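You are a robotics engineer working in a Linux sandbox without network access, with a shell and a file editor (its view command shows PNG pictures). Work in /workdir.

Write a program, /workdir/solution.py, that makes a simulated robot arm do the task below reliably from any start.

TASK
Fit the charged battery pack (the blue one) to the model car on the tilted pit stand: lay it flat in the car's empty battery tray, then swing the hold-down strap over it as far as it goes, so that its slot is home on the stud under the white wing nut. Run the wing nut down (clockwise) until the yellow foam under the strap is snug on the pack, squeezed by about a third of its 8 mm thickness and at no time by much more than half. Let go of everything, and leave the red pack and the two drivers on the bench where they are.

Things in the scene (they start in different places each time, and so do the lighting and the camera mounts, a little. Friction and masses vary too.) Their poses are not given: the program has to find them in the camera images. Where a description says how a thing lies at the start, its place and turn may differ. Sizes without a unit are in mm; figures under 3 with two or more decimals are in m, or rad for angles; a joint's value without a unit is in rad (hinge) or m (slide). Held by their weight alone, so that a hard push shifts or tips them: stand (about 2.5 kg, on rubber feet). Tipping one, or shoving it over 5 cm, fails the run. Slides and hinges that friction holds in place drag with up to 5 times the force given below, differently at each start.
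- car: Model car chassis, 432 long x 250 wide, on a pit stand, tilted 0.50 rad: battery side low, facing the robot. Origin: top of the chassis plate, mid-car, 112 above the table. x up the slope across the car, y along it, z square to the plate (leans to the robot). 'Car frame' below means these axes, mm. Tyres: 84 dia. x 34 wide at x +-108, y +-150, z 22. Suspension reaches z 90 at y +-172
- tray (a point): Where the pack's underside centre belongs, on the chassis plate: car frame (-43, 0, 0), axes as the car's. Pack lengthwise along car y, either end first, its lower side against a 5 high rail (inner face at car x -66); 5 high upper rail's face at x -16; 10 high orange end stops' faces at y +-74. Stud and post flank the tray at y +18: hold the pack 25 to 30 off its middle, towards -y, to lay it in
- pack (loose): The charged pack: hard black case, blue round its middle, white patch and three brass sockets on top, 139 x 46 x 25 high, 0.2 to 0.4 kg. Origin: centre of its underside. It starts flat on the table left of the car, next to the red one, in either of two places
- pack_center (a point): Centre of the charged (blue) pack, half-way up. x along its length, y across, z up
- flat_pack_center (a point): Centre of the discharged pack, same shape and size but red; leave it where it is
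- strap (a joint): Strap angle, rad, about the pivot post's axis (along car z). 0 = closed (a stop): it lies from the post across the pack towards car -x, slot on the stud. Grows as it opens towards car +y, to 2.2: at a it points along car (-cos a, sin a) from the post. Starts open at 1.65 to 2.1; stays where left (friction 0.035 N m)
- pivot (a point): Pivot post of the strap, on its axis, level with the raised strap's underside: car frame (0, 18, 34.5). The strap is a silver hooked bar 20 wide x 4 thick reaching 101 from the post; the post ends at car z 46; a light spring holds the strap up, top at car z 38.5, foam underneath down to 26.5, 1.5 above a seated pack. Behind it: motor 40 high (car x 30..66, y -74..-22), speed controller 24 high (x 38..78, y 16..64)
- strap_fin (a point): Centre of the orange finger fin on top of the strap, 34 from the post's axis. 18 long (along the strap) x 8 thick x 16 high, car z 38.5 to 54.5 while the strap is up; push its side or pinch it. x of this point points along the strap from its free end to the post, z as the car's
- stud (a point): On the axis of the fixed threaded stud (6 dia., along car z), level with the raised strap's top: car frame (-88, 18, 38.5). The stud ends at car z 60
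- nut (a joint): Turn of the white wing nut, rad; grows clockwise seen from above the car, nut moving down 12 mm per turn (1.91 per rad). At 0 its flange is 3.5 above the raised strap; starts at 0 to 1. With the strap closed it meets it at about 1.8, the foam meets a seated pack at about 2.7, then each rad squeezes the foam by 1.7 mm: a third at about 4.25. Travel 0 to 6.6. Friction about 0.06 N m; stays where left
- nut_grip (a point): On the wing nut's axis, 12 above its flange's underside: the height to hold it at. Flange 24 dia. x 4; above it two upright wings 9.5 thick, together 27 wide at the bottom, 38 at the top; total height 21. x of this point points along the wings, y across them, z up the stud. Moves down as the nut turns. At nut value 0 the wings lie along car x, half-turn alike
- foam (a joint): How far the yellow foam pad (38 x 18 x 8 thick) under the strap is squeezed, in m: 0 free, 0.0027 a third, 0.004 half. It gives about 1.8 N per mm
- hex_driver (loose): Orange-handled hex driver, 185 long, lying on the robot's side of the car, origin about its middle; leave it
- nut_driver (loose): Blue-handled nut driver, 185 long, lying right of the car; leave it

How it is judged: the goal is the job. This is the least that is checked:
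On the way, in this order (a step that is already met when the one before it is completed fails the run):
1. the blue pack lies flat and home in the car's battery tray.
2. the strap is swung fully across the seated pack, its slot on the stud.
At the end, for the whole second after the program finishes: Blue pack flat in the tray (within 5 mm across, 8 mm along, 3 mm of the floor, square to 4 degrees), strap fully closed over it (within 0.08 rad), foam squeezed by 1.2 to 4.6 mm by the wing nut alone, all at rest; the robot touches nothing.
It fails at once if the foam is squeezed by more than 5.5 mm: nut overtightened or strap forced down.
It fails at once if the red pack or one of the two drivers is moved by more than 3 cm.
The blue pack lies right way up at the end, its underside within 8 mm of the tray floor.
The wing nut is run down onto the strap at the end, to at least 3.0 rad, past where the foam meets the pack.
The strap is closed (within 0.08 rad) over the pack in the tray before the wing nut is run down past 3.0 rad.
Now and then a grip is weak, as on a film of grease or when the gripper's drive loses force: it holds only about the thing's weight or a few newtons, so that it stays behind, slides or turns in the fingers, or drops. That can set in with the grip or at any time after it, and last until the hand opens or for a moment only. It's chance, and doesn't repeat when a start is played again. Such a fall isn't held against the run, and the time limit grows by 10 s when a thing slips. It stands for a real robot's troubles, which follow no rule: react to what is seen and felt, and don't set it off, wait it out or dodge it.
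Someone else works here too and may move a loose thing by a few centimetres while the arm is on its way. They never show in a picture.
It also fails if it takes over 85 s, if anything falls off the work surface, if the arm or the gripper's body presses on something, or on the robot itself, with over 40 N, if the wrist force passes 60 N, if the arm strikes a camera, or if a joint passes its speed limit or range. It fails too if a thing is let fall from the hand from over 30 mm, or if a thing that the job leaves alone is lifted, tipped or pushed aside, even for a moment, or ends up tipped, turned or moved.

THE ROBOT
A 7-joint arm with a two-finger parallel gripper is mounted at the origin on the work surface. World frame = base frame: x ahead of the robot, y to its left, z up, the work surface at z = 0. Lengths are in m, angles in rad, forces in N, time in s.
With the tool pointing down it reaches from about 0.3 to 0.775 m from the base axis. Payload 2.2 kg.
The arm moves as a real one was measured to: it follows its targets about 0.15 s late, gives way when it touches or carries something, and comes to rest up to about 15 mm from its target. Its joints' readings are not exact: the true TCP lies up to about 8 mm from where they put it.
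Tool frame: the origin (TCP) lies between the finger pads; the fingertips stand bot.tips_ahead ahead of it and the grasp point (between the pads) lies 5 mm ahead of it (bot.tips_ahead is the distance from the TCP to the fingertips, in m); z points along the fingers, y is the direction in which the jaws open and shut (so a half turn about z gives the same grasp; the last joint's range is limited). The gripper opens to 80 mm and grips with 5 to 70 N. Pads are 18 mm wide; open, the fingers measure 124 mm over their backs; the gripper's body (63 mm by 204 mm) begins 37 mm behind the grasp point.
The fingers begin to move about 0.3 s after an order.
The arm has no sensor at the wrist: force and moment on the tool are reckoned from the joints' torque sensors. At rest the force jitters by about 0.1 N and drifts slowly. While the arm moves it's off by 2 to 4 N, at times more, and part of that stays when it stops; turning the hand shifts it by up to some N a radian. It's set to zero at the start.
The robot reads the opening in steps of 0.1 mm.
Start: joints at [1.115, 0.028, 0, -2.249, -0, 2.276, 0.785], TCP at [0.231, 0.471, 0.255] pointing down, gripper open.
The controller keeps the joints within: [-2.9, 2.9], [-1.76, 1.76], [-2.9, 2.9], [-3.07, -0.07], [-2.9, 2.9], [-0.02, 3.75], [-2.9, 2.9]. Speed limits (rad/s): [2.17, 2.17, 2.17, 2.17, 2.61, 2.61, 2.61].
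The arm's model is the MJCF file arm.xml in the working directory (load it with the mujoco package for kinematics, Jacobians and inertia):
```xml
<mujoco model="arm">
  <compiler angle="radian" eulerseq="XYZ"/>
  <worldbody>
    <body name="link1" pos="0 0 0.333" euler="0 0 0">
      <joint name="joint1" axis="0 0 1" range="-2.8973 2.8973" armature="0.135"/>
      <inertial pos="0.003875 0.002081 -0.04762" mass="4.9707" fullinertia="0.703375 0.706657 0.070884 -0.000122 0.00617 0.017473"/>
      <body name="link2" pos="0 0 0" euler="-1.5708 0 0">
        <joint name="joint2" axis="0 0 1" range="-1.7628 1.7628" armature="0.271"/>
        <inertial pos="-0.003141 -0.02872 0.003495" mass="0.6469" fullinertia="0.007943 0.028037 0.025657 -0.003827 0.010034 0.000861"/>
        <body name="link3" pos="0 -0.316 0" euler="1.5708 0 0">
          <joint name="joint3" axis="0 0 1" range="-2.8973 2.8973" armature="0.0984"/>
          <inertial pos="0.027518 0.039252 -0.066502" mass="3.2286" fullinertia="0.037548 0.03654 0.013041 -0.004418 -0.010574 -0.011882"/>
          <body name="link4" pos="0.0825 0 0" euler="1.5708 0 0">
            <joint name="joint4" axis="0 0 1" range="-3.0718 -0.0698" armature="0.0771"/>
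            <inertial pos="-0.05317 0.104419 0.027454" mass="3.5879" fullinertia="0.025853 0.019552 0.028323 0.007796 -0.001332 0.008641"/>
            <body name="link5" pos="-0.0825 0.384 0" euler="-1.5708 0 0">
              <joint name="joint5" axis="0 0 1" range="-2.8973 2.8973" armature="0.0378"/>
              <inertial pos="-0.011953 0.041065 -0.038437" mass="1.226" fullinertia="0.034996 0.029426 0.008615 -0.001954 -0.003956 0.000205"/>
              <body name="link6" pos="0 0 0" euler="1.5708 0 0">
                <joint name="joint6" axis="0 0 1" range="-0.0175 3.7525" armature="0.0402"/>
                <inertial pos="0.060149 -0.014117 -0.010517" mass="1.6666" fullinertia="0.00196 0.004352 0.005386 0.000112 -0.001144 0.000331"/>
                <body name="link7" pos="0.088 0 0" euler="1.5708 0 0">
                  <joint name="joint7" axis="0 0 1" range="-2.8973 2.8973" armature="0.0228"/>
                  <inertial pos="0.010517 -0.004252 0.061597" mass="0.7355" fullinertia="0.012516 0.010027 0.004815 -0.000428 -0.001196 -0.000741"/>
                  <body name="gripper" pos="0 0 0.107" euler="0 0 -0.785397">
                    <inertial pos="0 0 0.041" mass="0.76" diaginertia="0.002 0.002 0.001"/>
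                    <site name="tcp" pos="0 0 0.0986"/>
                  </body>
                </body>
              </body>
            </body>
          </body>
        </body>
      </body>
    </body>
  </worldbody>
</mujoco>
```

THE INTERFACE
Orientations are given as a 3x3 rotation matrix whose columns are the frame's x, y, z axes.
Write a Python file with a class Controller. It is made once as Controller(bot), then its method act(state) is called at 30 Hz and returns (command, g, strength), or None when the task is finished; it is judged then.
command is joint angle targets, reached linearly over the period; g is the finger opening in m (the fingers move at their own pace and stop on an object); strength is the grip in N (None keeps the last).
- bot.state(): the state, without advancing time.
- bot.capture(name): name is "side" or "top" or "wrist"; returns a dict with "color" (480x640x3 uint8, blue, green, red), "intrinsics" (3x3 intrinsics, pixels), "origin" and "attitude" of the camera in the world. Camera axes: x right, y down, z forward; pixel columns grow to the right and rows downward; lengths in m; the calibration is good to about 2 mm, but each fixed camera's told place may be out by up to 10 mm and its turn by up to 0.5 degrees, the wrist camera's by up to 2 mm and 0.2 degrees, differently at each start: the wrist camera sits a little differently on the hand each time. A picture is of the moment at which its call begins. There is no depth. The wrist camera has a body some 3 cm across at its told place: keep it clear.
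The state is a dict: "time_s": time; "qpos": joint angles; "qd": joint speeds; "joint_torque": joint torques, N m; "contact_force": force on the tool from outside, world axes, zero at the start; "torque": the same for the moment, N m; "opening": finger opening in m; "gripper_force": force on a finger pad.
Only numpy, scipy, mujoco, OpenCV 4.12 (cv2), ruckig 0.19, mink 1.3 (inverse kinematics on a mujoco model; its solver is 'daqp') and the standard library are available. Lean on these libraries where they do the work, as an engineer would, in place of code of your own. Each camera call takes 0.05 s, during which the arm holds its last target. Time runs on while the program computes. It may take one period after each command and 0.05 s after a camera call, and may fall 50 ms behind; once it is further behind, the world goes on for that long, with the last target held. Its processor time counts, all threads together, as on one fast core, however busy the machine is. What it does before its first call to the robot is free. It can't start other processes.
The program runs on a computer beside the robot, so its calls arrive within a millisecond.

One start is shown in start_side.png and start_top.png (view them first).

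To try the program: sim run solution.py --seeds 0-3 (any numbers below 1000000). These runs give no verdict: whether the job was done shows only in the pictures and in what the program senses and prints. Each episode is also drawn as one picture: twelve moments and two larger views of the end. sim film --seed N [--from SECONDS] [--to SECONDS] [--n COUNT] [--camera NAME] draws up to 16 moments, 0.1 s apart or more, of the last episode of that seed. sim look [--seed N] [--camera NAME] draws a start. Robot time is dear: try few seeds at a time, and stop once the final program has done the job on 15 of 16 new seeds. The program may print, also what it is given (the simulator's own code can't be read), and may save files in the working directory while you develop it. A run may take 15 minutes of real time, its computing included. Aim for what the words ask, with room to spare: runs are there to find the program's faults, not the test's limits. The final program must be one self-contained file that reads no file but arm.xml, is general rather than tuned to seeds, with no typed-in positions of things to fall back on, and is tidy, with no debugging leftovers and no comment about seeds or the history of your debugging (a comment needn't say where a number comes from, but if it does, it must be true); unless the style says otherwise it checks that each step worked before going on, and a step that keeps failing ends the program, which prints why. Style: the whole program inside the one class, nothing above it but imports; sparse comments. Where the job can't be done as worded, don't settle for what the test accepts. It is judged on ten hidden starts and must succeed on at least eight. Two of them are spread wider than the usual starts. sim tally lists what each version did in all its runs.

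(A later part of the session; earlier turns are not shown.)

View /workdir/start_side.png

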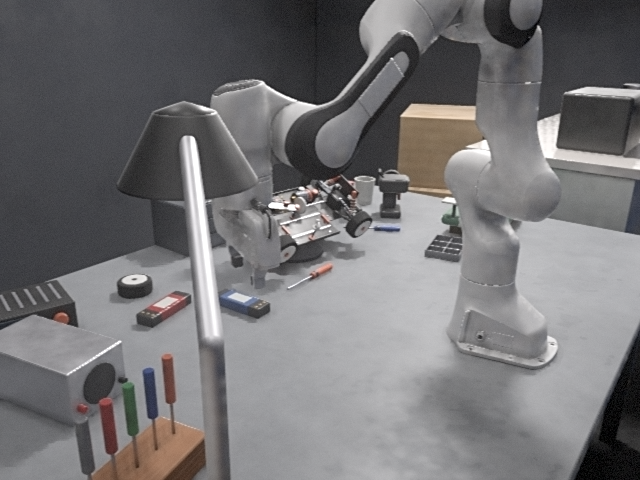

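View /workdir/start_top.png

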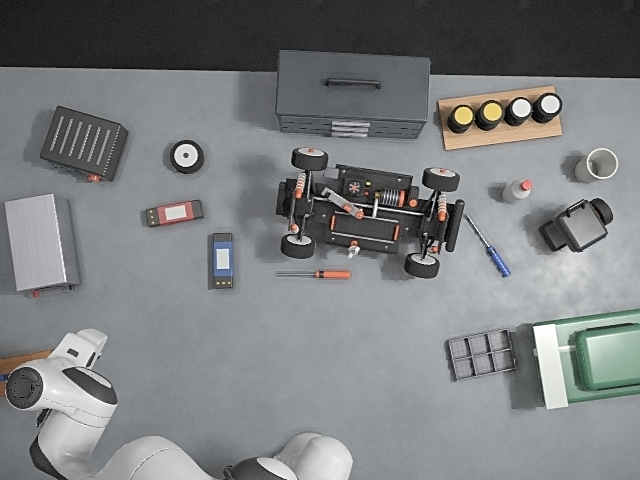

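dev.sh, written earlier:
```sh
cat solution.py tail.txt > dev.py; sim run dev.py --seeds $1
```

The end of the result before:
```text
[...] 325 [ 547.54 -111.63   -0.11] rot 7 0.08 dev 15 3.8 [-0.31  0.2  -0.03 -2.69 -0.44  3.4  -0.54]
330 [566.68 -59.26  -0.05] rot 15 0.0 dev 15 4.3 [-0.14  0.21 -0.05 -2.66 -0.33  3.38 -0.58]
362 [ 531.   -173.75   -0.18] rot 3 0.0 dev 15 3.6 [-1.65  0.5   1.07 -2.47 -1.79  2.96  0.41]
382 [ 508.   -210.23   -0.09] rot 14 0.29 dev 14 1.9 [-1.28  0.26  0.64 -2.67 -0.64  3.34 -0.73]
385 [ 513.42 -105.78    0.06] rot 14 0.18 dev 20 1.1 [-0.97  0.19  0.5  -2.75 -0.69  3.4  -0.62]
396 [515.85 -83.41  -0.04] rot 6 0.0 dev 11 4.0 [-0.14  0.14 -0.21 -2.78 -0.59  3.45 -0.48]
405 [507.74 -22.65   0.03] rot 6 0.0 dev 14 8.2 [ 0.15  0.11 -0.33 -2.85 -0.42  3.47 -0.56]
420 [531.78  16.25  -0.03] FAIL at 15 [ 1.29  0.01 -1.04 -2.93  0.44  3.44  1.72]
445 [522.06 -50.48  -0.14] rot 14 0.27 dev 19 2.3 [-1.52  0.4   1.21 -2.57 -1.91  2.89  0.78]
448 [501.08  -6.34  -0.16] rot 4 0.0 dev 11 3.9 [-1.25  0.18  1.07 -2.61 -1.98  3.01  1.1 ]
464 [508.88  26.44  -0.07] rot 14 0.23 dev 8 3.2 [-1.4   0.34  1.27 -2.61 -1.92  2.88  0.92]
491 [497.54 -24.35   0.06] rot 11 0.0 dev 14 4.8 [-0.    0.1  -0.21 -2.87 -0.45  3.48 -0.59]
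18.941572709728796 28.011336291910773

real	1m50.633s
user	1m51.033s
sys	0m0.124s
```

```bash
cd /workdir && sim run solution.py --seeds 1011 && sim run solution.py --seeds 2000-2015 > final2.log 2>&1; cat final2.log
```

```text
seed 1011: ran (83.49 s, 0.34 s of it while the program computed)
  peaks (forces smoothed over 0.04 s; joint_speed as a share of its limit): {'wrist_N': 22.66, 'joint_speed': 0.79}; upsets: ['pack was moved 32 mm at 5.9 s']
  printed:
      4.0 s  car at [ 543. -159.  114.] mm, nut at 0.07 rad
     22.9 s  pack lies [ 0.3 -0.3  1.4] mm from home, tilted 0.02 rad
     34.8 s  strap at 0.001 rad
     47.9 s  nut at 2.48 rad by the hand, 2.76 rad in the picture
     54.4 s  nut at 2.48 rad by the hand, 2.76 rad in the picture
     63.1 s  nut at 2.76 rad by the hand, 2.78 rad in the picture
     71.7 s  nut at 2.78 rad by the hand, 2.88 rad in the picture
     82.1 s  nut at 4.24 rad by the hand, 4.22 rad in the picture
     82.1 s  done
seed 1011 drawn, picture: /workdir/pics/film_59_1011.png
1 run
seed 2000: ran (41.43 s, 0.31 s of it while the program computed)
  peaks (forces smoothed over 0.04 s; joint_speed as a share of its limit): {'wrist_N': 8.54, 'joint_speed': 0.74}; upsets: ['pack was moved 18 mm at 4.2 s']
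  printed:
      3.2 s  car at [641. -47. 114.] mm, nut at 0.65 rad
     20.1 s  pack lies [0.3 0.4 0.2] mm from home, tilted 0.00 rad
     29.6 s  strap at 0.001 rad
     40.1 s  nut at 4.24 rad by the hand, 4.22 rad in the picture
     40.1 s  done
seed 2001: ran (46.58 s, 0.53 s of it while the program computed)
  peaks (forces smoothed over 0.04 s; joint_speed as a share of its limit): {'wrist_N': 10.19, 'joint_speed': 0.79}
  printed:
      3.9 s  car at [ 528. -129.  113.] mm, nut at 0.43 rad
     23.5 s  pack lies [ 0.  -1.  -0.5] mm from home, tilted 0.01 rad
     34.5 s  strap at -0.001 rad
     45.2 s  nut at 4.24 rad by the hand, 4.20 rad in the picture
     45.2 s  done
seed 2002: ran (40.13 s, 0.32 s of it while the program computed)
  peaks (forces smoothed over 0.04 s; joint_speed as a share of its limit): {'wrist_N': 13.09, 'joint_speed': 0.75}
  printed:
      3.1 s  car at [687.  82. 114.] mm, nut at 0.69 rad
     18.9 s  pack lies [0.3 1.6 1.7] mm from home, tilted 0.00 rad
     28.4 s  strap at 0.002 rad
     38.8 s  nut at 4.24 rad by the hand, 4.24 rad in the picture
     38.8 s  done
seed 2003: ran (43.66 s, 0.34 s of it while the program computed)
  peaks (forces smoothed over 0.04 s; joint_speed as a share of its limit): {'wrist_N': 10.7, 'joint_speed': 0.79}
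  printed:
      3.9 s  car at [ 543. -148.  111.] mm, nut at 1.01 rad
     20.8 s  pack lies [ 0.1 -1.4  2. ] mm from home, tilted 0.00 rad
     32.0 s  strap at -0.007 rad
     42.3 s  nut at 4.25 rad by the hand, 4.21 rad in the picture
     42.3 s  done
seed 2004: ran (45.92 s, 0.35 s of it while the program computed)
  peaks (forces smoothed over 0.04 s; joint_speed as a share of its limit): {'wrist_N': 7.89, 'joint_speed': 0.78}; upsets: ['pack was moved 35 mm at 5.4 s']
  printed:
      4.0 s  car at [550. -90. 112.] mm, nut at 0.55 rad
     22.6 s  pack lies [0.  1.1 0.4] mm from home, tilted 0.02 rad
     34.0 s  strap at 0.000 rad
     44.6 s  nut at 4.24 rad by the hand, 4.22 rad in the picture
     44.6 s  done
seed 2005: ran (46.26 s, 0.31 s of it while the program computed)
  peaks (forces smoothed over 0.04 s; joint_speed as a share of its limit): {'wrist_N': 9.25, 'joint_speed': 0.78}; upsets: ['pack was moved 27 mm at 6.0 s']
  printed:
      4.1 s  car at [ 604. -146.  114.] mm, nut at -0.01 rad
     23.0 s  pack lies [ 0.3 -0.9 -0.8] mm from home, tilted 0.00 rad
     33.7 s  strap at -0.012 rad
     44.9 s  nut at 4.24 rad by the hand, 4.30 rad in the picture
     44.9 s  done
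seed 2006: ran (50.01 s, 0.34 s of it while the program computed)
  peaks (forces smoothed over 0.04 s; joint_speed as a share of its limit): {'wrist_N': 8.01, 'joint_speed': 0.76}; upsets: ['pack was moved 24 mm at 4.5 s']
  printed:
      3.5 s  car at [ 602. -100.  113.] mm, nut at 0.31 rad
     11.1 s  the pack has dropped
     27.5 s  pack lies [ 0.3 -0.6 -0.2] mm from home, tilted 0.00 rad
     38.1 s  strap at -0.006 rad
     48.7 s  nut at 4.24 rad by the hand, 4.20 rad in the picture
     48.7 s  done
seed 2007: ran (43.68 s, 0.28 s of it while the program computed)
  peaks (forces smoothed over 0.04 s; joint_speed as a share of its limit): {'wrist_N': 11.83, 'joint_speed': 0.79}; upsets: ['pack was moved 34 mm at 1.0 s']
  printed:
      3.3 s  car at [605. -46. 114.] mm, nut at 0.23 rad
     20.1 s  pack lies [ 0.3 -0.1  2.2] mm from home, tilted 0.01 rad
     31.5 s  strap at 0.004 rad
     42.3 s  nut at 4.24 rad by the hand, 4.28 rad in the picture
     42.3 s  done
seed 2008: ran (41.64 s, 0.34 s of it while the program computed)
  peaks (forces smoothed over 0.04 s; joint_speed as a share of its limit): {'wrist_N': 10.11, 'joint_speed': 0.77}
  printed:
      3.2 s  car at [611. -80. 114.] mm, nut at 0.27 rad
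     19.7 s  pack lies [ 0.3 -0.1 -0.1] mm from home, tilted 0.00 rad
     29.4 s  strap at -0.002 rad
     40.3 s  nut at 4.23 rad by the hand, 4.21 rad in the picture
     40.3 s  done
seed 2009: ran (52.83 s, 0.45 s of it while the program computed)
  peaks (forces smoothed over 0.04 s; joint_speed as a share of its limit): {'wrist_N': 18.21, 'joint_speed': 0.76}; upsets: ['pack was moved 31 mm at 5.2 s']
  printed:
      3.8 s  car at [ 529. -118.  113.] mm, nut at 0.33 rad
      6.4 s  the pack is hemmed in; drawing it out by 90 mm
     28.7 s  pack lies [ 0.2 -0.4 -0.4] mm from home, tilted 0.00 rad
     39.6 s  strap at 0.003 rad
     51.5 s  nut at 4.24 rad by the hand, 4.24 rad in the picture
     51.5 s  done
seed 2010: ran (42.74 s, 0.31 s of it while the program computed)
  peaks (forces smoothed over 0.04 s; joint_speed as a share of its limit): {'wrist_N': 7.51, 'joint_speed': 0.76}
  printed:
      3.6 s  car at [610. -13. 113.] mm, nut at 0.87 rad
     21.4 s  pack lies [0.3 0.7 2.5] mm from home, tilted 0.01 rad
     31.1 s  strap at -0.003 rad
     41.4 s  nut at 4.24 rad by the hand, 4.22 rad in the picture
     41.4 s  done
seed 2011: ran (58.76 s, 0.34 s of it while the program computed)
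  peaks (forces smoothed over 0.04 s; joint_speed as a share of its limit): {'wrist_N': 16.75, 'joint_speed': 0.82}; upsets: ['pack was moved 30 mm at 5.9 s']
  printed:
      4.2 s  car at [ 549. -182.  114.] mm, nut at 0.65 rad
     22.2 s  pack lies [ 0.4 -0.7  0.1] mm from home, tilted 0.00 rad
     34.5 s  strap at -0.002 rad
     39.7 s  nut at 0.65 rad by the hand, 0.67 rad in the picture
     50.1 s  nut at 3.81 rad by the hand, 3.77 rad in the picture
     57.4 s  nut at 4.25 rad by the hand, 4.15 rad in the picture
     57.4 s  done
seed 2012: ran (42.14 s, 0.34 s of it while the program computed)
  peaks (forces smoothed over 0.04 s; joint_speed as a share of its limit): {'wrist_N': 8.45, 'joint_speed': 0.76}
  printed:
      3.2 s  car at [586. -50. 114.] mm, nut at 0.85 rad
     20.3 s  pack lies [ 0.2 -0.8 -0.8] mm from home, tilted 0.01 rad
     30.2 s  strap at -0.003 rad
     40.8 s  nut at 4.24 rad by the hand, 4.22 rad in the picture
     40.8 s  done
seed 2013: ran (41.72 s, 0.32 s of it while the program computed)
  peaks (forces smoothed over 0.04 s; joint_speed as a share of its limit): {'wrist_N': 9.92, 'joint_speed': 0.77}; upsets: ['pack was moved 24 mm at 1.0 s']
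  printed:
      3.2 s  car at [675.  -7. 113.] mm, nut at 0.83 rad
     20.1 s  pack lies [ 0.3 -0.7 -0.5] mm from home, tilted 0.00 rad
     30.1 s  strap at -0.004 rad
     40.4 s  nut at 4.24 rad by the hand, 4.26 rad in the picture
     40.4 s  done
seed 2014: ran (43.13 s, 0.36 s of it while the program computed)
  peaks (forces smoothed over 0.04 s; joint_speed as a share of its limit): {'wrist_N': 11.8, 'joint_speed': 0.74}; upsets: ['pack was moved 28 mm at 1.3 s']
  printed:
      3.8 s  car at [592. -33. 112.] mm, nut at 0.77 rad
     21.6 s  pack lies [ 0.2 -0.3 -0.5] mm from home, tilted 0.01 rad
     31.6 s  strap at -0.006 rad
     41.8 s  nut at 4.25 rad by the hand, 4.27 rad in the picture
     41.8 s  done
seed 2015: ran (45.97 s, 0.45 s of it while the program computed)
  peaks (forces smoothed over 0.04 s; joint_speed as a share of its limit): {'wrist_N': 9.01, 'joint_speed': 0.78}; upsets: ['pack was moved 31 mm at 5.8 s']
  printed:
      3.9 s  car at [534. -77. 114.] mm, nut at 0.13 rad
     22.5 s  pack lies [0.4 0.  1. ] mm from home, tilted 0.01 rad
     33.6 s  strap at 0.000 rad
     44.6 s  nut at 4.24 rad by the hand, 4.24 rad in the picture
     44.6 s  done
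seed 2000 drawn, picture: /workdir/pics/film_75_2000.png
seed 2001 drawn, picture: /workdir/pics/film_75_2001.png
seed 2002 drawn, picture: /workdir/pics/film_75_2002.png
seed 2003 drawn, picture: /workdir/pics/film_75_2003.png
seed 2004 drawn, picture: /workdir/pics/film_75_2004.png
seed 2005 drawn, picture: /workdir/pics/film_75_2005.png
seed 2006 drawn, picture: /workdir/pics/film_75_2006.png
seed 2007 drawn, picture: /workdir/pics/film_75_2007.png
seed 2008 drawn, picture: /workdir/pics/film_75_2008.png
seed 2009 drawn, picture: /workdir/pics/film_75_2009.png
seed 2010 drawn, picture: /workdir/pics/film_75_2010.png
seed 2011 drawn, picture: /workdir/pics/film_75_2011.png
seed 2012 drawn, picture: /workdir/pics/film_75_2012.png
seed 2013 drawn, picture: /workdir/pics/film_75_2013.png
seed 2014 drawn, picture: /workdir/pics/film_75_2014.png
seed 2015 drawn, picture: /workdir/pics/film_75_2015.png
16 run
```

```bash
cd /workdir && sim film --seed 1011 --from 42 --to 64 --n 16 --camera wrist; sim film --seed 2011 --from 35.5 --to 39 --n 12 --camera wrist; python -c "
import cv2;print(cv2.imread('pics/film_75_2000.png').shape)"; cat dev.sh tail.txt
```

```text
picture: /workdir/pics/part_6_1011.png
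picture: /workdir/pics/part_7_2011.png
(1125, 1200, 3)
cat solution.py tail.txt > dev.py; sim run dev.py --seeds $1

import pickle,time
Base=Controller
class Spy:
    def __init__(s,b): s.b=b;s.tips_ahead=b.tips_ahead;s.state=b.state
    def capture(s,n): s.last=s.b.capture(n);return s.last
class Controller(Base):
    def __init__(s,bot):
        np.set_printoptions(precision=2,suppress=True,linewidth=150)
        s.L=[];s.V=[];super().__init__(Spy(bot));s.f=None;s.lh=None
    def look(s,camera='wrist'):
        v=super().look(camera);w=dict(v,t=s.now,name=camera,tool=s.tool,image=s.bot.last['color'],bgr=None,car=s.car,mount=s.mount.copy())
        if s.f is None: tag=int(v['pose'][0,3]*100);print('tag',tag);s.f=open(f'd/s{tag}.pkl','wb',0)
        pickle.dump((s.L,w),s.f);s.L=[]
        return v
    def held_pack(s,*a):
        h=super().held_pack(*a)
        if h is None or s.lh is None or abs(s.droop(h)-s.droop(s.lh))>.03: s.say('  held '+('None' if h is None else f"{s.apply(h,[0,0,25])} droop {s.droop(h):.2f}")+f' open {s.opening:.1f} gf {s.state["gripper_force"]:.0f}');s.lh=h
        return h
    def fit_car(s,v,m,d):
        c=s.car;g=super().fit_car(v,m,d);sh=(np.linalg.inv(c)@s.car)[:3,3];ms=np.linalg.norm(s.match_marks(v,m,10)-s.project(v,s.apply(s.car,m)),axis=1)
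        if not g or abs(sh).max()>1.5 or ms.max()>3: s.say(f'  fit {g} {sh} yaw {s.heading(s.car):.2f} miss {ms.round(1)}'+(f' q {s.q.round(1)}' if d>10 else ''))
        return g
    def act(s,st):
        try: r=super().act(st)
        except Exception:
            import traceback;print(traceback.format_exc());r=None
        if r is None: s.look('top')
        else: s.L.append((st,s.q,r[0],s.tool,s.target))
        return r
```

View /workdir/pics/part_6_1011.png

View /workdir/pics/part_7_2011.png

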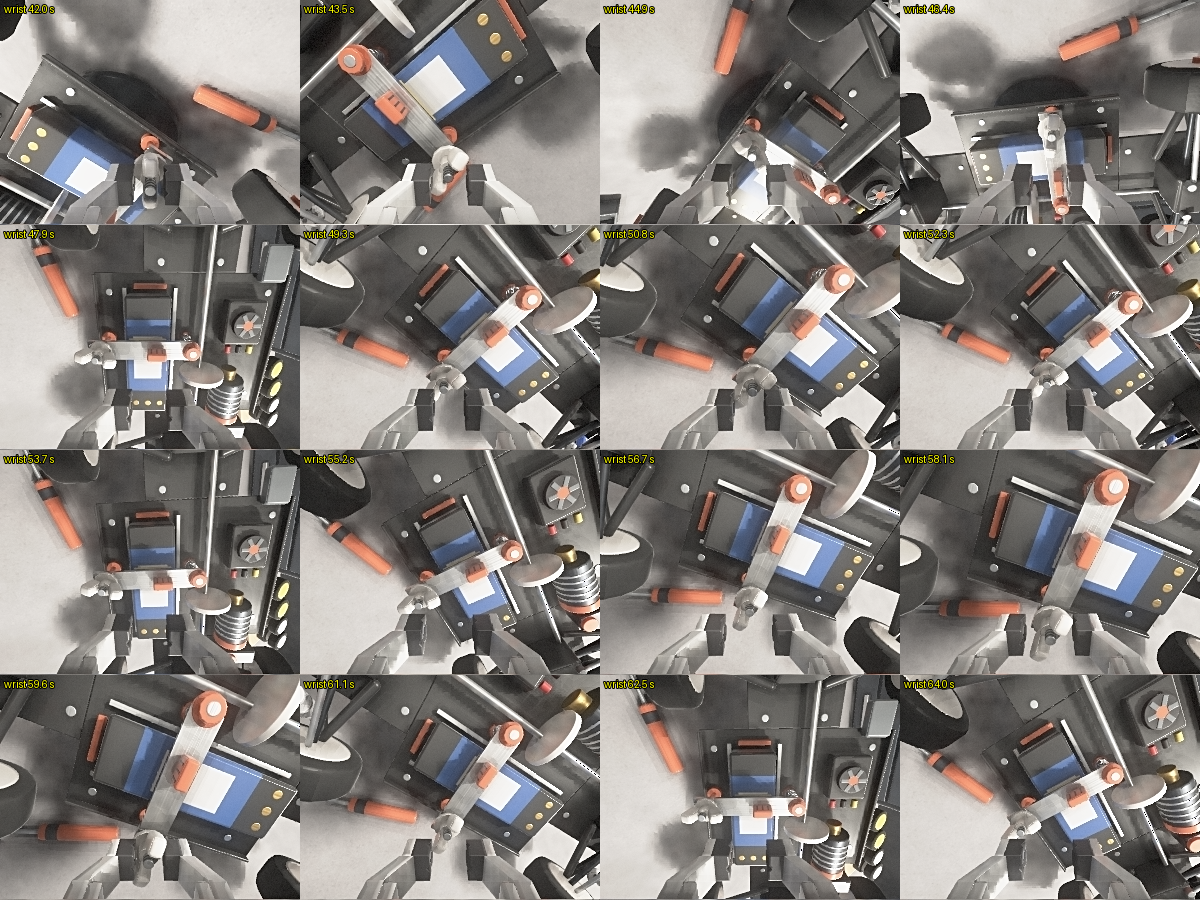

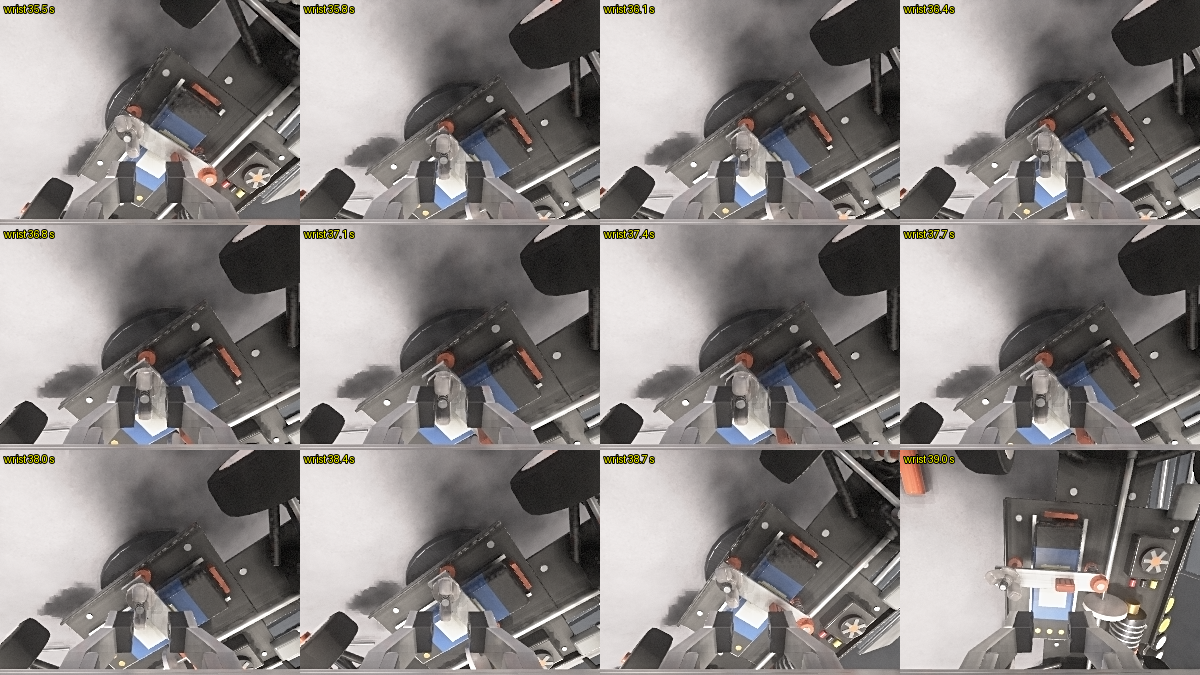

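```bash
cd /workdir && python - <<'E'
import cv2,numpy as np
I=[cv2.imread(f'pics/film_75_{s}.png')[675:] for s in range(2000,2016)]
I=[cv2.resize(i,(880,330),interpolation=cv2.INTER_AREA) for i in I]
for k in (0,1): cv2.imwrite(f'm{k}.png',np.vstack([np.hstack(I[8*k+2*r:8*k+2*r+2]) for r in range(4)]))
E
sim tally | tail -3; awk 'length>120' solution.py | wc -l; grep -n -i "seed\|pickle\|imwrite\|open(" solution.py; sim film --seed 2006 --from 9 --to 13 --n 8 --camera side
```

View /workdir/m0.png

View /workdir/m1.png

```text
version 17, inj25.py: 1 runs, on seeds 25; peak wrist force 19 N, highest fall 9 mm, largest shift of a thing to be left alone 0 mm
version 18, solution.py: 16 runs, on seeds 1000-1015; peak wrist force 18 N, highest fall 0 mm, largest shift of a thing to be left alone 0 mm
version 19, solution.py as it stands: 17 runs, on seeds 1011,2000-2015; peak wrist force 23 N, highest fall 12 mm, largest shift of a thing to be left alone 0 mm
0
picture: /workdir/pics/part_8_2006.png
```

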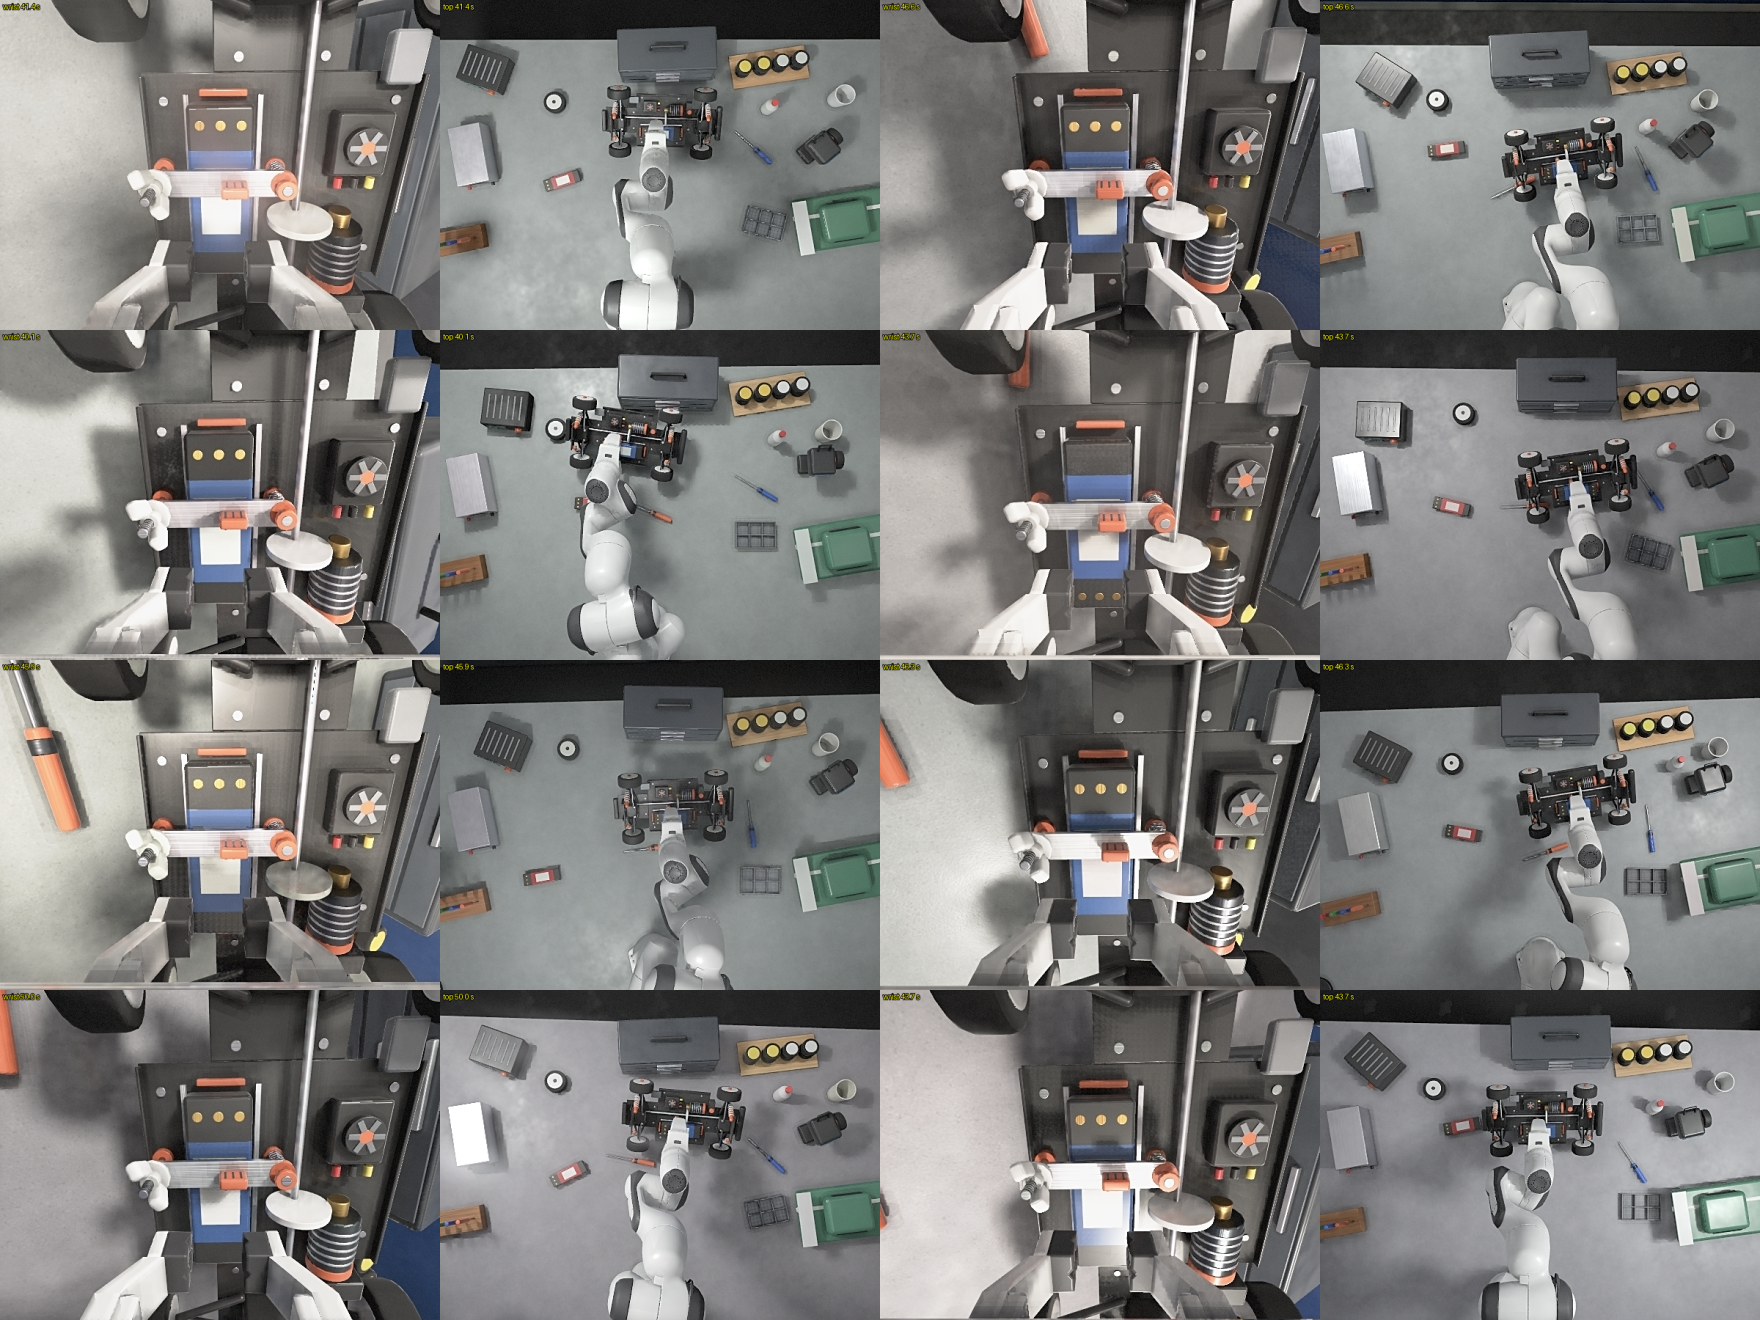

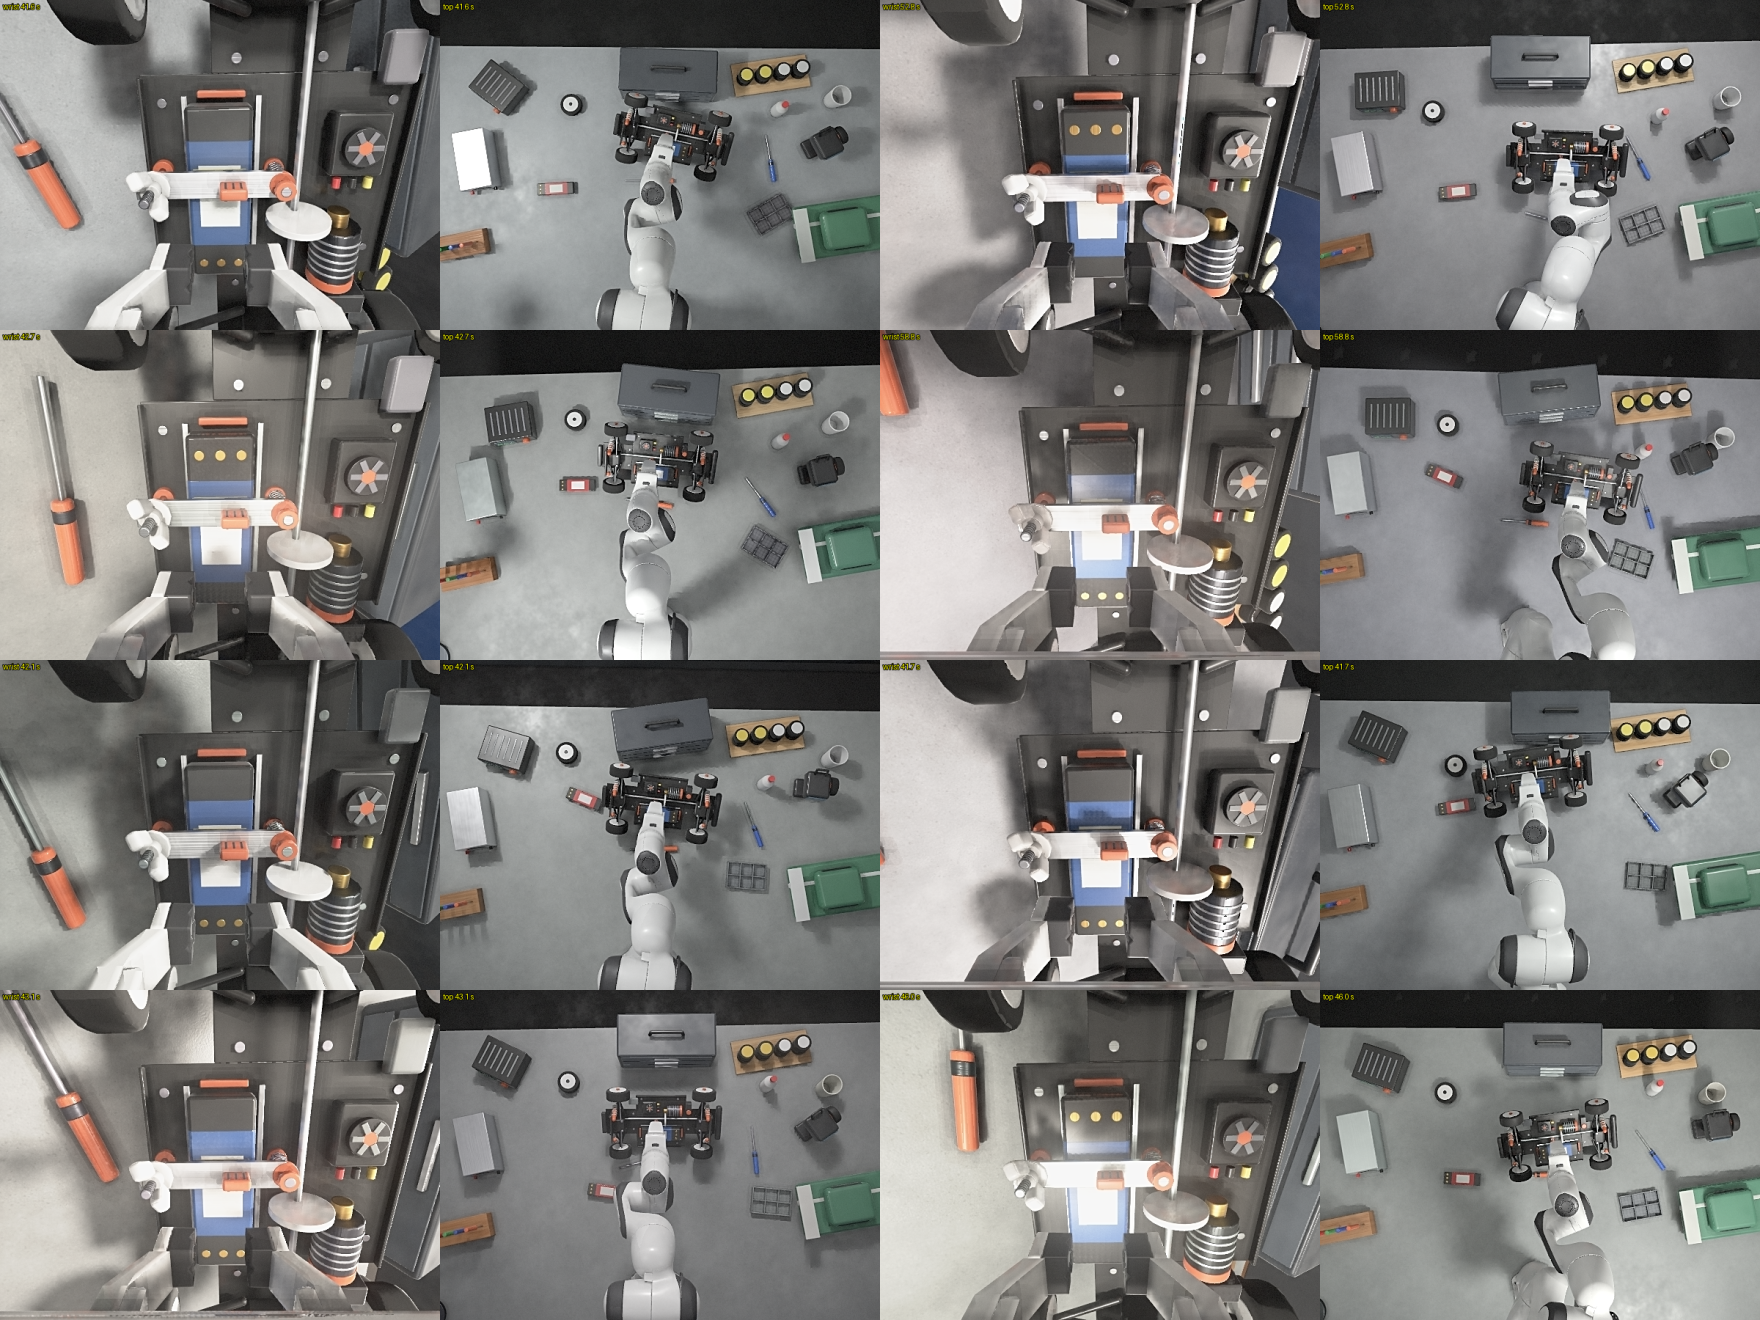

